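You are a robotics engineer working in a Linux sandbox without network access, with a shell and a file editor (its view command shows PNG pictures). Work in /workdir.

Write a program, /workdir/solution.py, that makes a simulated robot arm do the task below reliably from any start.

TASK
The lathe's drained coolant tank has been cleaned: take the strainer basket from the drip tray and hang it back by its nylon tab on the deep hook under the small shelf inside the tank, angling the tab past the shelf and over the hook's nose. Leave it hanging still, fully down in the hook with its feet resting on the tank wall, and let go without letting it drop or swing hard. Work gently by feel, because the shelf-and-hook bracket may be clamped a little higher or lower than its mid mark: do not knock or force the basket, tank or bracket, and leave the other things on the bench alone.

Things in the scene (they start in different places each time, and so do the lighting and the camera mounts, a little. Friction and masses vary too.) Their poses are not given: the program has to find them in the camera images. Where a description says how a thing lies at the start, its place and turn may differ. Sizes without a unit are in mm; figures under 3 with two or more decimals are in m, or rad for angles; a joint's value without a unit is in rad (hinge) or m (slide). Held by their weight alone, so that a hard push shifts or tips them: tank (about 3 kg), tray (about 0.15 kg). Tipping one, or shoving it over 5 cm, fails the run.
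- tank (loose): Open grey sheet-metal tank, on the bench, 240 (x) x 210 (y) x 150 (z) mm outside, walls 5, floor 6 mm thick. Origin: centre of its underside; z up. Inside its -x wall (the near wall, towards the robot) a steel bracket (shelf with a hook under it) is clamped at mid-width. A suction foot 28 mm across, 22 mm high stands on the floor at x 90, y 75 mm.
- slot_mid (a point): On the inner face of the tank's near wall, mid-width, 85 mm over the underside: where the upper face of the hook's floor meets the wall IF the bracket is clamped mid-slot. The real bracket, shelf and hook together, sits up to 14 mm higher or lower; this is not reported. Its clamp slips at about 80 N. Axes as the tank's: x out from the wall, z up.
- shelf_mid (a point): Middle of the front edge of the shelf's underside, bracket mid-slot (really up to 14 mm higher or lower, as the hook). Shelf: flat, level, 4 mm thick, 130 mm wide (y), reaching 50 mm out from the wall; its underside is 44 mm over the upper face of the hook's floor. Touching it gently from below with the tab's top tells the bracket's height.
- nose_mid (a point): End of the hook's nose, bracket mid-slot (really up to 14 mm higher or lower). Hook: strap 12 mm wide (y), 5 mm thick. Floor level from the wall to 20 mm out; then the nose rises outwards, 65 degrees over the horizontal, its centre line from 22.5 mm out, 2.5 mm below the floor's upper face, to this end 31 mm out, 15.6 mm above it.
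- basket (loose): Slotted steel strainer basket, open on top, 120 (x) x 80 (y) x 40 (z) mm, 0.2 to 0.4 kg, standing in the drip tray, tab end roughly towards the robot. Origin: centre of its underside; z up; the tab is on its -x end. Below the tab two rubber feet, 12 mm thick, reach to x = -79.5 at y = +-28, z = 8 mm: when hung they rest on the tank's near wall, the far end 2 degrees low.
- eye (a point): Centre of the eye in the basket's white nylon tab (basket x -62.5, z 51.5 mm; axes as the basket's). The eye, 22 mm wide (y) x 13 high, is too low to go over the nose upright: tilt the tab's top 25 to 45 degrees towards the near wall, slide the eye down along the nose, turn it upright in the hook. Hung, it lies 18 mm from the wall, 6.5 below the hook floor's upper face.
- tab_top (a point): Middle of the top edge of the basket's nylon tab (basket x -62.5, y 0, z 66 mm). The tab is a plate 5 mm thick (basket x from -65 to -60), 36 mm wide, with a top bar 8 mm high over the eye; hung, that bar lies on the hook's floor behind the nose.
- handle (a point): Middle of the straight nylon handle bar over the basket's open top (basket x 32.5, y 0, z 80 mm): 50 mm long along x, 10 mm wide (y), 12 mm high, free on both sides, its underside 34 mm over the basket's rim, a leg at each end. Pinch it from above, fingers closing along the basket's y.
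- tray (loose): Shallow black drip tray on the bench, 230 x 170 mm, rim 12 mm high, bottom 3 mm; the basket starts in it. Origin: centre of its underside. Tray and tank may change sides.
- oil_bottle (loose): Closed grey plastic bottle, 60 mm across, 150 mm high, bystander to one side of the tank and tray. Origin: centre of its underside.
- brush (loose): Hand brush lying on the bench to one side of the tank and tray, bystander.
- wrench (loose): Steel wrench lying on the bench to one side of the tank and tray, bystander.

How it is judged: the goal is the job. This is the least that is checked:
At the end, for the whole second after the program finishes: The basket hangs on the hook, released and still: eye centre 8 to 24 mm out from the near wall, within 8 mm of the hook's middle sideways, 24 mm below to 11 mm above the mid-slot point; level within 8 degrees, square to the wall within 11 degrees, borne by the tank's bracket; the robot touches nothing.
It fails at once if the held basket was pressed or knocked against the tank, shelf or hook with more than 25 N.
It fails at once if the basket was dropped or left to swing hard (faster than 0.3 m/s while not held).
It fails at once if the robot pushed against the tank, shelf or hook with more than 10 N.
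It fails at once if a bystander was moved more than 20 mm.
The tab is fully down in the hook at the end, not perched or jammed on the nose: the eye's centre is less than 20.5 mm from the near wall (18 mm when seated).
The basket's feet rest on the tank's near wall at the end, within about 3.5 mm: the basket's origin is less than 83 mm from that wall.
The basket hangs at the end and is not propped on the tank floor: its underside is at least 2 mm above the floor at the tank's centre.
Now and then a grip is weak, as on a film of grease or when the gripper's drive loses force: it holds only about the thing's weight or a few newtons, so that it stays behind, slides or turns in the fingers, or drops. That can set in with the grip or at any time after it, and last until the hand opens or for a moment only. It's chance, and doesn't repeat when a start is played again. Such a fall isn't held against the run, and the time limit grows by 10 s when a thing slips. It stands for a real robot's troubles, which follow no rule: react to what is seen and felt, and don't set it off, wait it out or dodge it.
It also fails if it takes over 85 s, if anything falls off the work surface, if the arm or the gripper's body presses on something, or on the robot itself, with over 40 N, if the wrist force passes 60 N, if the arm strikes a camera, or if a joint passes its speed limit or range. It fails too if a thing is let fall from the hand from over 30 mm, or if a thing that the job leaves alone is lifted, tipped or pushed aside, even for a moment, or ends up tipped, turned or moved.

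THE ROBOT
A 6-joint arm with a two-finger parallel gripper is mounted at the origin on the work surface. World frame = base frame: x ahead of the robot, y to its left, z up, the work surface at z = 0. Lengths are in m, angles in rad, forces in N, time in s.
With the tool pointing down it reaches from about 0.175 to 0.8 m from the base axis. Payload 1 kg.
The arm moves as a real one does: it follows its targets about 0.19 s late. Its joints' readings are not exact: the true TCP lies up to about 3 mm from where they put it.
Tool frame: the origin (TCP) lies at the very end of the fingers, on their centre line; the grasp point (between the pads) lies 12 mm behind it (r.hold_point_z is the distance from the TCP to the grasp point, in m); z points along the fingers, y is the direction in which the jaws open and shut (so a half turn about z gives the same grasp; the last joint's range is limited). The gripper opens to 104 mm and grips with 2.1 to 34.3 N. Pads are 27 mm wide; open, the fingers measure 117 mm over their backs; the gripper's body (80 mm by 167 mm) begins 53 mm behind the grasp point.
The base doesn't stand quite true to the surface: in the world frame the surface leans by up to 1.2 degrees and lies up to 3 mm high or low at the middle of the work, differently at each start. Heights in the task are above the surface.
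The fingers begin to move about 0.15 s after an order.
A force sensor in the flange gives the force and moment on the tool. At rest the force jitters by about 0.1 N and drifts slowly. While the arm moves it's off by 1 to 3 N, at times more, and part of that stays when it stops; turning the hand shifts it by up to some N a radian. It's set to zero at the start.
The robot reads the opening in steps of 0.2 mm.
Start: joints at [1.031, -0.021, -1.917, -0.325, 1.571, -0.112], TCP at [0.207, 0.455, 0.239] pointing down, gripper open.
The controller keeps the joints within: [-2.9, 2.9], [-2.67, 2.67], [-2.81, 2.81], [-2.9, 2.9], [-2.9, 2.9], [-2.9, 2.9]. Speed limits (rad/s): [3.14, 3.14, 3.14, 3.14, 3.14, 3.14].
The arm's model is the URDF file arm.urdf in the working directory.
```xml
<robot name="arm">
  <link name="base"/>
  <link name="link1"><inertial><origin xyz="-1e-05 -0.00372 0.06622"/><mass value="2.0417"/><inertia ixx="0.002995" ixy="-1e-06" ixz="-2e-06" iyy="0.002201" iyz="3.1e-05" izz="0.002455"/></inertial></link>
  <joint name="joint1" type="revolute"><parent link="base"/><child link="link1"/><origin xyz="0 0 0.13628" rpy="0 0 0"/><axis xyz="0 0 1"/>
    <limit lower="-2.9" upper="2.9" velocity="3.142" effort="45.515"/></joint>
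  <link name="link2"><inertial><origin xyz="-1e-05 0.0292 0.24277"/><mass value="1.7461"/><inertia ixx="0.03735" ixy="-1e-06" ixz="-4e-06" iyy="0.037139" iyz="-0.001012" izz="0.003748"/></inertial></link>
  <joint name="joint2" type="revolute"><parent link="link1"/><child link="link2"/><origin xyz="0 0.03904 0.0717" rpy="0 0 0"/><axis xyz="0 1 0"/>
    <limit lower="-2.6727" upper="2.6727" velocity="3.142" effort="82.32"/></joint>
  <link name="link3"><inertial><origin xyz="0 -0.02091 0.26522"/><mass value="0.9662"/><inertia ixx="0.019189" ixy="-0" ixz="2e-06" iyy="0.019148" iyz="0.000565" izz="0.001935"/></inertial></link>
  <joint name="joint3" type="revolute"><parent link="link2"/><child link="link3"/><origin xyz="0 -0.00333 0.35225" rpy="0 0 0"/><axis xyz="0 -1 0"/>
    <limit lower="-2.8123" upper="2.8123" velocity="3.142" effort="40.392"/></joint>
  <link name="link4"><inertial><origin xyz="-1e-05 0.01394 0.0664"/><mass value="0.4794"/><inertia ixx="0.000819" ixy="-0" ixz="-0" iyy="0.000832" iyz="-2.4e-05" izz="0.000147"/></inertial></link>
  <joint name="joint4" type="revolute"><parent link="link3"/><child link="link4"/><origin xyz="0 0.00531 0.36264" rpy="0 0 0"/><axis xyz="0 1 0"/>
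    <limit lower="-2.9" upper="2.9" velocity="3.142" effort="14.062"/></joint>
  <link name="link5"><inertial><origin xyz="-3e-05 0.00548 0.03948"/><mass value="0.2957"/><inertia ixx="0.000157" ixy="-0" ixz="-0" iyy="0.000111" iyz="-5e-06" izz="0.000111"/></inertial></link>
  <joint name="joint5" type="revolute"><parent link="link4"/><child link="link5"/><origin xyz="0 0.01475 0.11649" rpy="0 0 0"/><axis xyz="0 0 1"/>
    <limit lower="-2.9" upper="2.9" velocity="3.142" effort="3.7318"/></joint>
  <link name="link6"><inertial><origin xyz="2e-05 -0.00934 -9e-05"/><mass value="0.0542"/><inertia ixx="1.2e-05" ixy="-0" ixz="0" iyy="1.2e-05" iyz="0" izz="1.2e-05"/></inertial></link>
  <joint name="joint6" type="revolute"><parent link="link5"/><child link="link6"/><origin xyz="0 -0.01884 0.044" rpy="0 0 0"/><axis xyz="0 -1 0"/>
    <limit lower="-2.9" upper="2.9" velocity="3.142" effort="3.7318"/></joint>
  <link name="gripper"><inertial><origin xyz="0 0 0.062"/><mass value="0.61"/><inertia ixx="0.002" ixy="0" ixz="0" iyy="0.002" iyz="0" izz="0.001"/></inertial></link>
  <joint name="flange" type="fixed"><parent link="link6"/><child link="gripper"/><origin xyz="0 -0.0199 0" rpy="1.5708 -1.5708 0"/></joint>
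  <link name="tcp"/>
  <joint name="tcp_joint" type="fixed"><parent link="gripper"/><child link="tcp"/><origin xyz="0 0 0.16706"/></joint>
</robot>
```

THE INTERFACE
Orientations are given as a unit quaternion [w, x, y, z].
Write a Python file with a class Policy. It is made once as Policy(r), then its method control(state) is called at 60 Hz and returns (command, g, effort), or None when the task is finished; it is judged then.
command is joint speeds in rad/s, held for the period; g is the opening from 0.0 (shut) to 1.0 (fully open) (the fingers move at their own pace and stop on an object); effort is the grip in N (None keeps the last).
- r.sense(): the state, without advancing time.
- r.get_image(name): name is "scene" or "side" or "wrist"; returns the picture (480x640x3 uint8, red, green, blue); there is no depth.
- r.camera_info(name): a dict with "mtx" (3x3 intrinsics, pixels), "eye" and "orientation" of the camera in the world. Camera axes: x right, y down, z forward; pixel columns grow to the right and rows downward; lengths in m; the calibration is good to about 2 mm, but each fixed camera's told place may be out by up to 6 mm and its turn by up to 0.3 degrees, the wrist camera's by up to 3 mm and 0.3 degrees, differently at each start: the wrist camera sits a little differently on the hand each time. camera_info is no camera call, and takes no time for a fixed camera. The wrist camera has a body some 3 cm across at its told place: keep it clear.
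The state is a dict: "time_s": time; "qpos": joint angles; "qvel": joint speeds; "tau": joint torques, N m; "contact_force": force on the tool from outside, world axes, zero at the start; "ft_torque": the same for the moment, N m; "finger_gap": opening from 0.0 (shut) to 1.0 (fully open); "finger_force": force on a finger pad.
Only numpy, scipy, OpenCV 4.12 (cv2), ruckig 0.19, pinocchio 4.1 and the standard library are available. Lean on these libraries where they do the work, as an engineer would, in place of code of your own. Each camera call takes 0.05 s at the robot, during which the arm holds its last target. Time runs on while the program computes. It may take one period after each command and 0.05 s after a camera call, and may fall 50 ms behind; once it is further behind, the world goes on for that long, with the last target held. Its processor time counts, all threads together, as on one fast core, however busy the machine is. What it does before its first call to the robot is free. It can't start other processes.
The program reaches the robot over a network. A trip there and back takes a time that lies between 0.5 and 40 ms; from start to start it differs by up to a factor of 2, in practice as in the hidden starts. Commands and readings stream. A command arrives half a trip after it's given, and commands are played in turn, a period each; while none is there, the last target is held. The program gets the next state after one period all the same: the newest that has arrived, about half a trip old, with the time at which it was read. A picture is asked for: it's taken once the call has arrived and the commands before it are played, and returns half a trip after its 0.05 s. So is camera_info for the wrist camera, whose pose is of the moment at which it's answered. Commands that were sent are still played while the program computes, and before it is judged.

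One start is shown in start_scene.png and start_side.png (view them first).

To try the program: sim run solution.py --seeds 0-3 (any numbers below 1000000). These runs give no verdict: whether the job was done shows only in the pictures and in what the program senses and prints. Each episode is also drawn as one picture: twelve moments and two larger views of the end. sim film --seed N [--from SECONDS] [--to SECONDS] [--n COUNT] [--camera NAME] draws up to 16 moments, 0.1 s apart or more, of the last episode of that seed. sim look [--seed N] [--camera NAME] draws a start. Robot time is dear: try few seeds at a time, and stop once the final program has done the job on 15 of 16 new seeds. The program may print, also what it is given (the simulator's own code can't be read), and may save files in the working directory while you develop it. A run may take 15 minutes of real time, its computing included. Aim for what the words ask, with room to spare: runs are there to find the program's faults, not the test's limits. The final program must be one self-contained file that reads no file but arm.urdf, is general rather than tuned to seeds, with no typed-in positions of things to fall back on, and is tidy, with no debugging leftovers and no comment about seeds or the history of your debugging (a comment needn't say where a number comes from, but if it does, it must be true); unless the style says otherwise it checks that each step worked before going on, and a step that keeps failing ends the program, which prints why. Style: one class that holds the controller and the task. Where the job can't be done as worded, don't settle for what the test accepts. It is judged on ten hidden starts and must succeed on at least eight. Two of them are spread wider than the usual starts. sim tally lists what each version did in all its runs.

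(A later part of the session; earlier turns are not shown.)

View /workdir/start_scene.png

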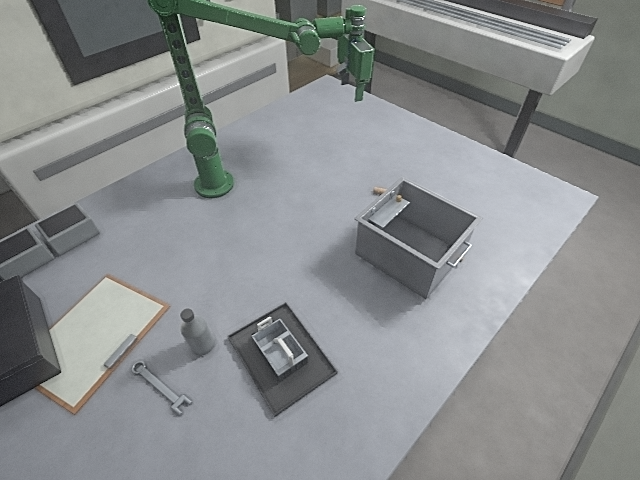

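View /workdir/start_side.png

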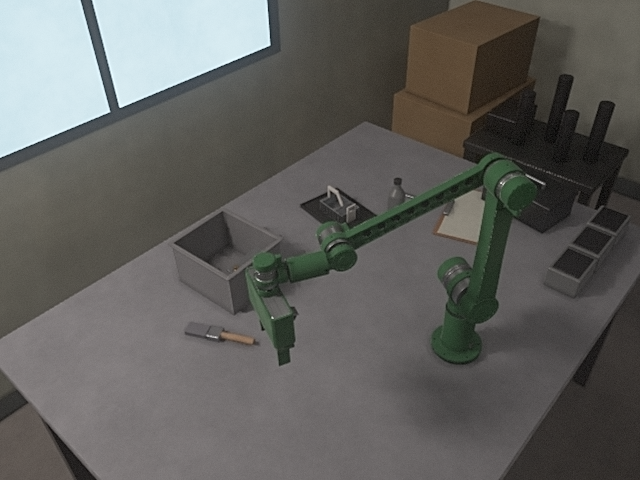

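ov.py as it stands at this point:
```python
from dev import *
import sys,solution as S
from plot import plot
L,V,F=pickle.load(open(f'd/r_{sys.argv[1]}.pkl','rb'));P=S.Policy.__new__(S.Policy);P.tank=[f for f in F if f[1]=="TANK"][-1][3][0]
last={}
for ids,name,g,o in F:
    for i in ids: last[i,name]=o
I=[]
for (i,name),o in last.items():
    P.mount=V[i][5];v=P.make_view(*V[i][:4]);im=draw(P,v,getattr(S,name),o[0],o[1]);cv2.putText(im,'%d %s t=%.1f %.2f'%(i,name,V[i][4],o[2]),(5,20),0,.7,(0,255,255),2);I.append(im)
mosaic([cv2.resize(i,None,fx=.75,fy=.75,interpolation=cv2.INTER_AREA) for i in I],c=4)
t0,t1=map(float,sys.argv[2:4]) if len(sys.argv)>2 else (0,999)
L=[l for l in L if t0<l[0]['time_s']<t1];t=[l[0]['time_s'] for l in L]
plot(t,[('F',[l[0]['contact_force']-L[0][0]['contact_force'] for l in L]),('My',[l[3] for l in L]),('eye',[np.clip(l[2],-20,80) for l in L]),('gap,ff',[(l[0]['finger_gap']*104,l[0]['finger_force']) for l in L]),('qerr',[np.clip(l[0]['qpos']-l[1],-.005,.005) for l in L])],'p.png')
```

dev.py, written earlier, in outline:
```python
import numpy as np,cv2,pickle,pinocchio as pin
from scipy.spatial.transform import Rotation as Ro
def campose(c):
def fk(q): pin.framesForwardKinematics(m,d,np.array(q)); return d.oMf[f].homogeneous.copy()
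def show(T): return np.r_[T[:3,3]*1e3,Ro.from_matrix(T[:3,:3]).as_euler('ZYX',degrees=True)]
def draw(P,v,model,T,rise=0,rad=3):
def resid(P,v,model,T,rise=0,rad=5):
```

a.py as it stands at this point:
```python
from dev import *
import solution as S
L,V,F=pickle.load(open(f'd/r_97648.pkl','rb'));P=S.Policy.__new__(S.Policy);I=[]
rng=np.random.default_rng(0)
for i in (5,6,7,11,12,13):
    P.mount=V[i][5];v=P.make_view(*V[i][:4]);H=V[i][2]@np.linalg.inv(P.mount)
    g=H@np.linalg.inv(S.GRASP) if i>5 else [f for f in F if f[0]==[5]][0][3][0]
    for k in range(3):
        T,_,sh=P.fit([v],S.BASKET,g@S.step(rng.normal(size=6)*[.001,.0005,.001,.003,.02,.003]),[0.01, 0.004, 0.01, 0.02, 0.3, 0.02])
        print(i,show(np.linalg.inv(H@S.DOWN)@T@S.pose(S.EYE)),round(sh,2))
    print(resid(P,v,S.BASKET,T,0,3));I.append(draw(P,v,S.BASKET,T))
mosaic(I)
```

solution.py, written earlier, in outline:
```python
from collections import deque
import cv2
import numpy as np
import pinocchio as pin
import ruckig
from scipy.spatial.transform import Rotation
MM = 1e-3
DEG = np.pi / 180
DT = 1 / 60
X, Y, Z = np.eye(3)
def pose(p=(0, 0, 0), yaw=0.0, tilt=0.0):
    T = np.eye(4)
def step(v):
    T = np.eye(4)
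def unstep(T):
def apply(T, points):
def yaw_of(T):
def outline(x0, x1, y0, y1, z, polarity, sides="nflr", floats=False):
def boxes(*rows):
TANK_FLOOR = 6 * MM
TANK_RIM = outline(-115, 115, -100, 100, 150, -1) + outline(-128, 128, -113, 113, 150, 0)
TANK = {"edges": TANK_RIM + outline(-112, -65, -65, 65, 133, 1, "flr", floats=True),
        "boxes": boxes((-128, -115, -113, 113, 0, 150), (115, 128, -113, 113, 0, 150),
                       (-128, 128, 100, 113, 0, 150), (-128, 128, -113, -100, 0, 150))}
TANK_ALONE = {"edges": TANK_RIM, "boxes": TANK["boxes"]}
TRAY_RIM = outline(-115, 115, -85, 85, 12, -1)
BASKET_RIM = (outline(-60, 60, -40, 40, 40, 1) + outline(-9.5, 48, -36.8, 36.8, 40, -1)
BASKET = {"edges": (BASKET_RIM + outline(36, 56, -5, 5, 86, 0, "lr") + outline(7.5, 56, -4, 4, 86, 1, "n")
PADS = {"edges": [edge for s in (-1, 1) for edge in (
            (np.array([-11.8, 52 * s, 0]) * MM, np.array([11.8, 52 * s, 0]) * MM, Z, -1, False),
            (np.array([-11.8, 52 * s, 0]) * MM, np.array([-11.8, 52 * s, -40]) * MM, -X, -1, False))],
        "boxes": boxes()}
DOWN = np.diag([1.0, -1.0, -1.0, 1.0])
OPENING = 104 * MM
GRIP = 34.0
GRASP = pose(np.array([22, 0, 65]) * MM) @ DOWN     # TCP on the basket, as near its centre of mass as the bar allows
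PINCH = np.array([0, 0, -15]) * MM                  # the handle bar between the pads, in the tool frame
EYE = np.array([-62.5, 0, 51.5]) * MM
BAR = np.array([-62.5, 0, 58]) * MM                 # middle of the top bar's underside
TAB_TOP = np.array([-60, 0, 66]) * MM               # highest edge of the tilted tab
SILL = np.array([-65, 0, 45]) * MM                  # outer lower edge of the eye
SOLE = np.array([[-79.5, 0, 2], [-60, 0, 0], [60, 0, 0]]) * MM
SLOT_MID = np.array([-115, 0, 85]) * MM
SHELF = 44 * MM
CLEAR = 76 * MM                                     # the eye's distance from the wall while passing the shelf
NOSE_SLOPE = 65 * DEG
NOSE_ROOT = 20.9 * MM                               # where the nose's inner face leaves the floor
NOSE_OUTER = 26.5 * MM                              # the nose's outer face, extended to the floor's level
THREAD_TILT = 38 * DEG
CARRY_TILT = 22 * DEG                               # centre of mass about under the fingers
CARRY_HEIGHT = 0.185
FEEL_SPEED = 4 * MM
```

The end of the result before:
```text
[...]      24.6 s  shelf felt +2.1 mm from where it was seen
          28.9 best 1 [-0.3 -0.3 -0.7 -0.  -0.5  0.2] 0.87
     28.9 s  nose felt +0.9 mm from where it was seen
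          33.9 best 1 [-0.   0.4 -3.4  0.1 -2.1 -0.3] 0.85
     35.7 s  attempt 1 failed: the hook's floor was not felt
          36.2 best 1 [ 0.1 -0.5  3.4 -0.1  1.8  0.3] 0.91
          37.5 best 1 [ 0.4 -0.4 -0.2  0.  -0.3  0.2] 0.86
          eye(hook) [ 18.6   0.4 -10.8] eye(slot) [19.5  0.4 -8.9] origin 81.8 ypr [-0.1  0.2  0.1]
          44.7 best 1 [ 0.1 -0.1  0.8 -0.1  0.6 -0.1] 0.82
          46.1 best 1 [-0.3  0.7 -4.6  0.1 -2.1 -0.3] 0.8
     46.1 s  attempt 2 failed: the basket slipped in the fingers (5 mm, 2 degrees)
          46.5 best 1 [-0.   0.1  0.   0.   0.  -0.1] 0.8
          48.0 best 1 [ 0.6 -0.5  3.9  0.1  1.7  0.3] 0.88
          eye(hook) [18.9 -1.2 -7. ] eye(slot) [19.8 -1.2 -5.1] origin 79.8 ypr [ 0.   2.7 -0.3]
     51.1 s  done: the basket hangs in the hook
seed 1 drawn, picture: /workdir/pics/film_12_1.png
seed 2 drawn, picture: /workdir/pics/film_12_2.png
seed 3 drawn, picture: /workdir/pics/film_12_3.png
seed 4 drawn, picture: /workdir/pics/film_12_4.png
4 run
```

```bash
cd /workdir; python ov.py 23812 28 52
```

View /workdir/p.png

View /workdir/m.png

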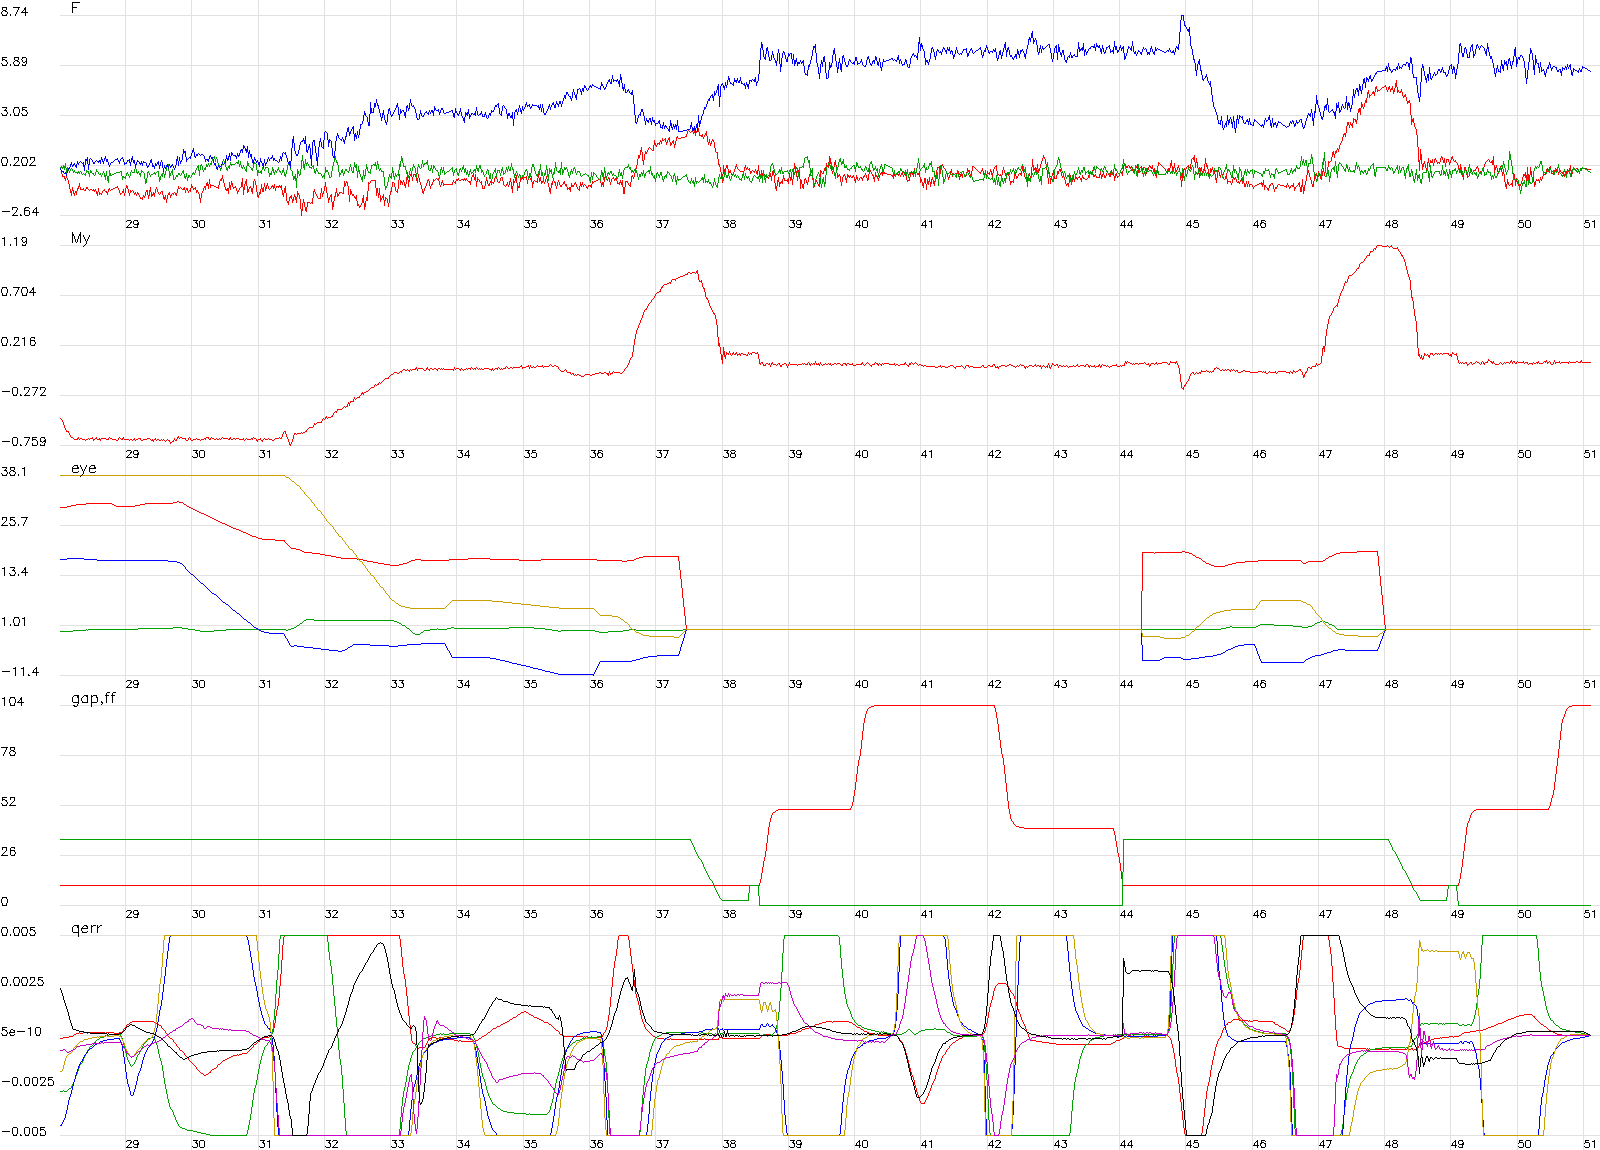

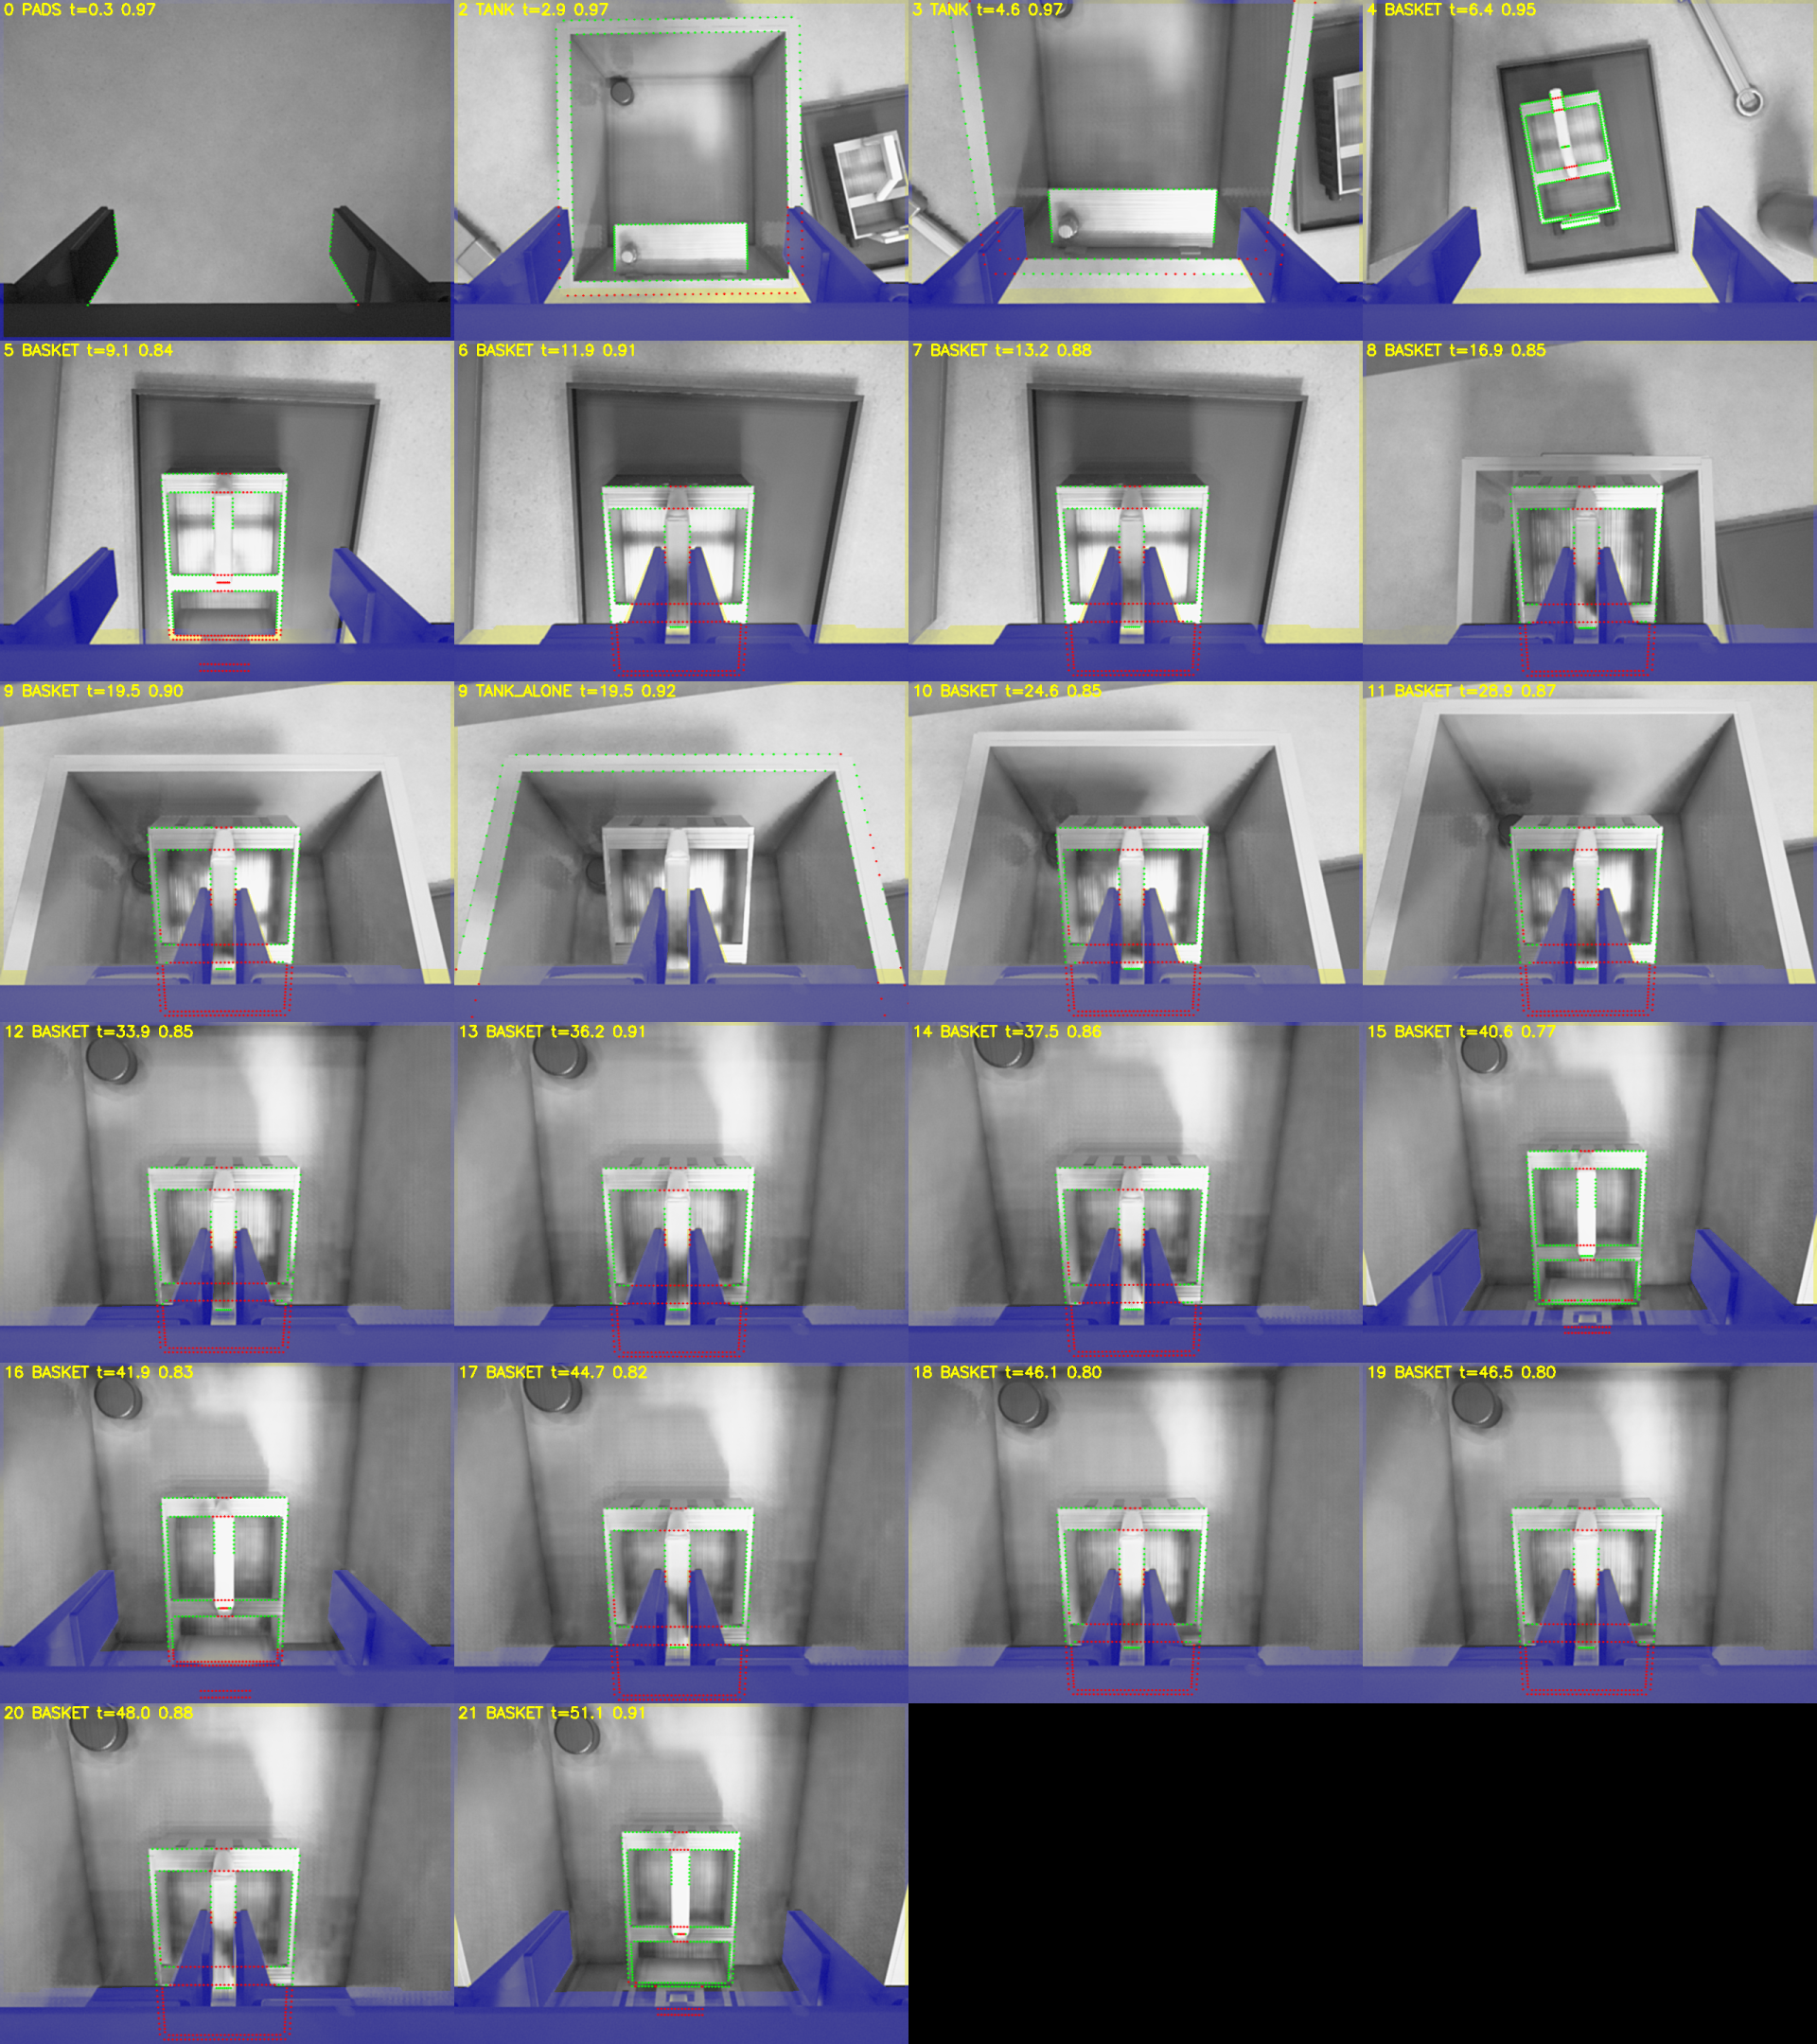

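```bash
cd /workdir; cat > a.py <<'E'
from dev import *
import solution as S,glob
E0=list(S.BASKET['edges'])
for drop in ([],[4],[4,8]):
  S.BASKET['edges']=[e for k,e in enumerate(E0) if k not in drop];print('drop',drop);RR=[]
  for fn in sorted(glob.glob('d/r_*.pkl')):
    L,V,F=pickle.load(open(fn,'rb'));P=S.Policy.__new__(S.Policy);P.tank=[f for f in F if f[1]=="TANK"][-1][3][0]
    last={}
    for ids,name,g,o in F:
        if name=='BASKET': last[ids[0]]=o[0]
    row=[]
    for i,T in last.items():
        P.mount=V[i][5];v=P.make_view(*V[i][:4]);H=V[i][2]@np.linalg.inv(P.mount)
        T,_,sh=P.fit([v],S.BASKET,T,[0.01, 0.004, 0.01, 0.02, 0.3, 0.02])
        if V[i][3]>.05 or i==6: row.append('[%.1f]'%show(np.linalg.inv(P.tank)@T)[4])
        if V[i][3]<.05: row.append('%.1f'%show(np.linalg.inv(H@S.DOWN)@T)[4])
        if i in (4,5,6) and not drop:
            g=P.tank@S.pose((np.linalg.inv(P.tank)@T)[:3,3],S.yaw_of(np.linalg.inv(P.tank)@T))
            T,_,sh=P.fit([v],S.BASKET,g,[.01,.01,.01,1e-4,1e-4,.1]);RR.append(np.r_[i,resid(P,v,S.BASKET,T,0,3),(np.linalg.inv(P.tank)@T)[2,3]*1e3])
    print(fn,*row)
  if RR: RR=np.array(RR);print(RR[np.argsort(RR[:,0])])
E
python a.py
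```

```text
drop []
d/r_13539.pkl [0.3] [0.8] [-0.2] -1.0 -1.1 -1.3 -0.2 -0.2 -0.2 -1.2 -1.0 [2.8]
d/r_14264.pkl [0.1] [1.0] [-0.2] -1.1 -1.2 -0.8 -0.2 -1.1 -1.0 -1.2 -1.0 [3.3]
d/r_23812.pkl [-0.1] [1.4] [0.3] -0.9 -0.9 -1.1 -1.4 -1.4 -1.4 -3.0 -1.1 -1.5 [0.2] [2.0] 0.6 -1.5 -1.5 0.2 [2.8]
d/r_97648.pkl [0.5] [1.1] [-0.3] -1.3 -1.3 -1.5 -0.7 -0.9 -1.3 -0.8 -0.7 [3.4]
d/r_98282.pkl [0.6] [0.7] [0.4] -0.3 -0.3 -1.1 -1.4 -1.3 -1.3 -0.5 -0.5 [2.8]
[[ 4.    0.11  0.05  0.1   0.03 -0.13 -0.13 -0.47 -0.8   0.12  0.24 -0.59 -0.66  0.26  0.03  0.86  0.09  0.56  5.6 ]
 [ 4.    0.46  0.37 -0.05 -0.15 -0.15 -0.05 -0.07  0.04 -0.   -0.07 -0.17 -0.09 -0.05 -0.08   nan  0.03  0.02  5.91]
 [ 4.    0.15  0.33 -0.22 -0.26  0.05 -0.03  0.16  0.04  0.02 -0.03 -0.05 -0.02 -0.06  0.33  0.04 -0.09 -0.03  6.26]
 [ 4.    0.19  0.04  0.   -0.1  -0.1   0.04 -0.32 -0.27  0.38  0.21 -0.32 -0.69  0.87 -0.21  1.1   0.09  0.19  6.28]
 [ 4.    0.52 -0.01 -0.05 -0.03 -0.03  0.12 -0.07 -0.52  0.76  0.28 -0.07 -0.1  -0.02  0.07 -0.14  0.02  0.11  5.41]
 [ 5.    0.48  0.11 -0.14 -0.28 -0.11 -0.01 -0.1  -0.06  0.52 -0.09 -0.42 -0.12 -0.32 -0.44   nan   nan   nan  5.11]
 [ 5.     nan  0.05 -0.18 -0.35  0.06  0.2   0.03  0.02   nan -0.31 -0.26 -0.23  0.08 -0.11   nan   nan   nan  4.97]
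 [ 5.    0.37  0.03 -0.02 -0.29 -0.02  0.2  -0.14  0.3   0.21  0.09 -0.13 -0.13  0.05 -0.29 -0.44   nan   nan  3.86]
 [ 5.    0.44 -0.03 -0.11 -0.37  0.01  0.28  0.02 -0.    0.33  0.44 -0.03  0.06  0.07 -0.83 -0.29   nan   nan  4.95]
 [ 5.    0.58  0.04  0.03 -0.1   0.06  0.12 -0.16 -0.46  0.9   0.03 -0.14 -0.3  -0.3   0.16   nan   nan   nan  4.78]
 [ 6.     nan  0.08  0.   -0.13  0.08  0.01 -0.05  0.02   nan -0.48   nan   nan -0.38 -0.37  0.32   nan   nan  4.26]
 [ 6.     nan  0.02 -0.01 -0.23  0.08  0.33 -0.05  0.46   nan  0.13   nan   nan -0.   -0.03  0.13   nan   nan  3.25]
 [ 6.     nan -0.02  0.02  0.04  0.06  0.13 -0.03 -0.07   nan  0.08   nan   nan -0.24  0.22  0.44   nan   nan  3.98]
 [ 6.     nan -0.02 -0.08 -0.23  0.17  0.08  0.15  0.15   nan -0.94   nan   nan -0.07 -0.07 -0.05   nan   nan  4.06]
 [ 6.     nan -0.07 -0.05 -0.01  0.41  0.22  0.12  0.14   nan -0.12   nan   nan -0.01 -0.6  -0.08   nan   nan  3.73]]
drop [4]
d/r_13539.pkl [-0.1] [0.8] [-0.3] -1.1 -1.2 -1.4 -0.1 -0.1 -0.1 -1.3 -1.1 [2.8]
d/r_14264.pkl [0.1] [1.0] [-0.5] -1.5 -1.5 -1.0 -0.4 -1.9 -1.8 -1.6 -1.5 [3.3]
d/r_23812.pkl [-0.1] [1.4] [0.1] -1.1 -1.1 -1.8 -1.6 -1.7 -2.2 -2.6 -2.2 -2.5 [0.2] [1.9] -0.6 -1.0 -1.0 -1.1 [0.3]
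d/r_97648.pkl [0.5] [1.1] [-0.5] -1.5 -1.6 -1.7 -1.0 -2.3 -2.6 -1.5 -1.4 [3.4]
d/r_98282.pkl [0.6] [0.8] [0.3] -0.4 -0.4 -1.7 -2.0 -1.8 -1.9 -0.6 -0.6 [2.8]
drop [4, 8]
d/r_13539.pkl [-0.5] [0.9] [-0.3] -1.1 -1.2 -1.4 -0.1 -0.1 -0.1 -1.3 -1.1 [-0.4]
d/r_14264.pkl [0.2] [0.9] [-0.5] -1.5 -1.5 -1.0 -0.4 -1.9 -1.8 -1.6 -1.5 [3.2]
d/r_23812.pkl [-0.1] [1.4] [0.1] -1.1 -1.1 -1.8 -1.6 -1.7 -2.2 -2.6 -2.2 -2.5 [0.2] [1.9] -0.6 -1.0 -1.0 -1.1 [0.2]
d/r_97648.pkl [-0.3] [1.1] [-0.5] -1.5 -1.6 -1.7 -1.0 -2.3 -2.6 -1.5 -1.4 [0.4]
d/r_98282.pkl [0.2] [-0.3] [0.3] -0.4 -0.4 -1.7 -2.0 -1.8 -1.9 -0.6 -0.6 [2.8]
```

```bash
cd /workdir; cat > a.py <<'E'
from dev import *
import solution as S,glob
from solution import outline
def model(L,W,w,far,s1,s0,near,hn):
    S.BASKET['edges']=(outline(-L,L,-W,W,40,1)+outline(s1,far,-w,w,40,-1)+outline(near,s0,-w,w,40,-1)+outline(36, 56, -5, 5, 86, 0, "lr") + outline(hn, 56, -4, 4, 86, 1, "n")+ outline(-65, -60, -18, 18, 66, 1, "nf"))
for prm in ((60,40,36.8,48,-9.5,-21.5,-56.8,7.5),(60.5,40.2,37,48.3,-9.7,-21.6,-57.3,7.5),(60.5,40.1,36.9,48.5,-9.5,-21.5,-57.3,7.5)):
  model(*prm);RR=[];print(prm)
  for fn in sorted(glob.glob('d/r_*.pkl')):
    L,V,F=pickle.load(open(fn,'rb'));P=S.Policy.__new__(S.Policy);P.tank=[f for f in F if f[1]=="TANK"][-1][3][0]
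    last={}
    for ids,name,g,o in F:
        if name=='BASKET': last[ids[0]]=o[0]
    row=[]
    for i,T in last.items():
        P.mount=V[i][5];v=P.make_view(*V[i][:4]);H=V[i][2]@np.linalg.inv(P.mount)
        T,_,sh=P.fit([v],S.BASKET,T,[0.01, 0.004, 0.01, 0.02, 0.3, 0.02])
        if V[i][3]>.05 or i==6: row.append('[%.1f]'%show(np.linalg.inv(P.tank)@T)[4])
        if V[i][3]<.05: row.append('%.1f'%show(np.linalg.inv(H@S.DOWN)@T)[4])
        if i in (4,5,6):
            g=P.tank@S.pose((np.linalg.inv(P.tank)@T)[:3,3],S.yaw_of(np.linalg.inv(P.tank)@T))
            T,_,sh=P.fit([v],S.BASKET,g,[.01,.01,.01,1e-4,1e-4,.1]);RR.append(np.r_[i,resid(P,v,S.BASKET,T,0,3),(np.linalg.inv(P.tank)@T)[2,3]*1e3])
    print(fn,*row,(np.linalg.inv(P.tank@S.pose(S.SLOT_MID))@T@[0,0,.04,1])*1e3)
  RR=np.array(RR)
  for i in (4,5,6): print(np.nanmean(RR[RR[:,0]==i],0))
E
python a.py 2>/dev/null
```

```text
(60, 40, 36.8, 48, -9.5, -21.5, -56.8, 7.5)
d/r_13539.pkl [0.3] [0.8] [-0.2] -1.0 -1.1 -1.3 -0.2 -0.2 -0.2 -1.2 -1.0 [2.8] [  81.36    0.63  -24.29 1000.  ]
d/r_14264.pkl [0.1] [1.0] [-0.2] -1.1 -1.2 -0.8 -0.2 -1.1 -1.0 -1.2 -1.0 [3.3] [  81.38    0.26   -6.37 1000.  ]
d/r_23812.pkl [-0.1] [1.4] [0.3] -0.9 -0.9 -1.1 -1.4 -1.4 -1.4 -3.0 -1.1 -1.5 [0.2] [2.0] 0.6 -1.5 -1.5 0.2 [2.8] [  81.48   -1.45  -18.77 1000.  ]
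d/r_97648.pkl [0.5] [1.1] [-0.3] -1.3 -1.3 -1.5 -0.7 -0.9 -1.3 -0.8 -0.7 [3.4] [  81.21   -0.43  -16.35 1000.  ]
d/r_98282.pkl [0.6] [0.7] [0.4] -0.3 -0.3 -1.1 -1.4 -1.3 -1.3 -0.5 -0.5 [2.8] [  81.33    0.27   -8.21 1000.  ]
[ 4.    0.29  0.16 -0.04 -0.1  -0.07 -0.01 -0.15 -0.3   0.25  0.13 -0.24 -0.31  0.2   0.03  0.47  0.03  0.17  5.89]
[ 5.    0.47  0.04 -0.08 -0.28 -0.    0.16 -0.07 -0.04  0.49  0.03 -0.2  -0.15 -0.08 -0.3  -0.36   nan   nan  4.73]
[ 6.     nan -0.   -0.02 -0.11  0.16  0.15  0.03  0.14   nan -0.26   nan   nan -0.14 -0.17  0.15   nan   nan  3.86]
(60.5, 40.2, 37, 48.3, -9.7, -21.6, -57.3, 7.5)
d/r_13539.pkl [-0.3] [0.5] [-0.3] -1.1 -1.3 -1.4 -0.2 -0.2 -0.2 -1.4 -1.2 [2.5] [  80.72    0.65  -25.53 1000.  ]
d/r_14264.pkl [-0.9] [0.7] [-0.4] -1.4 -1.4 -1.1 -0.5 -1.4 -1.4 -1.5 -1.3 [3.0] [  80.77    0.3    -7.73 1000.  ]
d/r_23812.pkl [-0.5] [0.9] [0.1] -1.1 -1.2 -1.4 -1.7 -1.7 -1.7 -2.9 -1.4 -1.9 [-0.1] [1.8] 0.4 -1.7 -1.6 0.2 [2.5] [  80.8    -1.43  -20.05 1000.  ]
d/r_97648.pkl [-0.4] [0.8] [-0.5] -1.5 -1.6 -1.6 -1.0 -1.4 -1.7 -1.2 -1.3 [3.1] [  80.48   -0.45  -17.7  1000.  ]
d/r_98282.pkl [0.3] [0.5] [0.3] -0.4 -0.5 -1.4 -1.6 -1.6 -1.6 -0.7 -0.7 [2.5] [  80.68    0.29   -9.48 1000.  ]
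[ 4.    0.1   0.05 -0.01 -0.08 -0.27  0.01 -0.13 -0.32  0.04  0.16 -0.23 -0.31  0.25  0.03  0.37  0.39 -0.12  3.99]
[ 5.    0.37 -0.01 -0.03 -0.14 -0.12  0.21 -0.04  0.06  0.36 -0.01 -0.15 -0.07 -0.12 -0.25 -0.18   nan   nan  3.25]
[ 6.     nan -0.03  0.   -0.05 -0.07  0.26  0.03  0.18   nan -0.21   nan   nan -0.09 -0.2   0.2    nan   nan  2.84]
(60.5, 40.1, 36.9, 48.5, -9.5, -21.5, -57.3, 7.5)
d/r_13539.pkl [-0.5] [0.2] [-0.2] -0.9 -1.1 -1.3 -0.9 -1.0 -0.9 -1.1 -1.0 [2.1] [  80.85    0.64  -24.94 1000.  ]
d/r_14264.pkl [-0.6] [0.4] [-0.2] -1.1 -1.2 -0.8 -0.4 -1.3 -1.2 -1.2 -1.1 [2.6] [  80.85    0.27   -7.24 1000.  ]
d/r_23812.pkl [-0.3] [0.7] [0.4] -0.8 -0.9 -1.1 -1.4 -1.4 -1.5 -1.9 -1.2 -1.4 [-0.4] [1.7] 0.7 -0.1 -0.3 0.5 [2.1] [  80.94   -1.42  -19.44 1000.  ]
d/r_97648.pkl [-0.5] [0.5] [-0.3] -1.4 -1.5 -1.4 -1.7 -1.8 -1.9 -1.7 -1.6 [2.7] [  80.7    -0.43  -17.01 1000.  ]
d/r_98282.pkl [0.3] [0.3] [0.5] -0.1 -0.3 -1.3 -1.3 -1.3 -1.3 -0.5 -0.5 [2.1] [  80.8     0.28   -8.9  1000.  ]
[ 4.    0.01  0.08  0.07 -0.01 -0.13 -0.13 -0.05 -0.22 -0.05  0.13 -0.14 -0.23  0.24  0.03  0.31  0.29 -0.04  4.15]
[ 5.    0.17  0.01 -0.01 -0.1  -0.06  0.06 -0.02  0.11  0.2   0.04 -0.12 -0.03 -0.1  -0.2  -0.31   nan   nan  3.61]
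[ 6.     nan -0.01 -0.01 -0.05 -0.08  0.1   0.03  0.19   nan -0.07   nan   nan -0.1  -0.13 -0.05   nan   nan  3.28]
```

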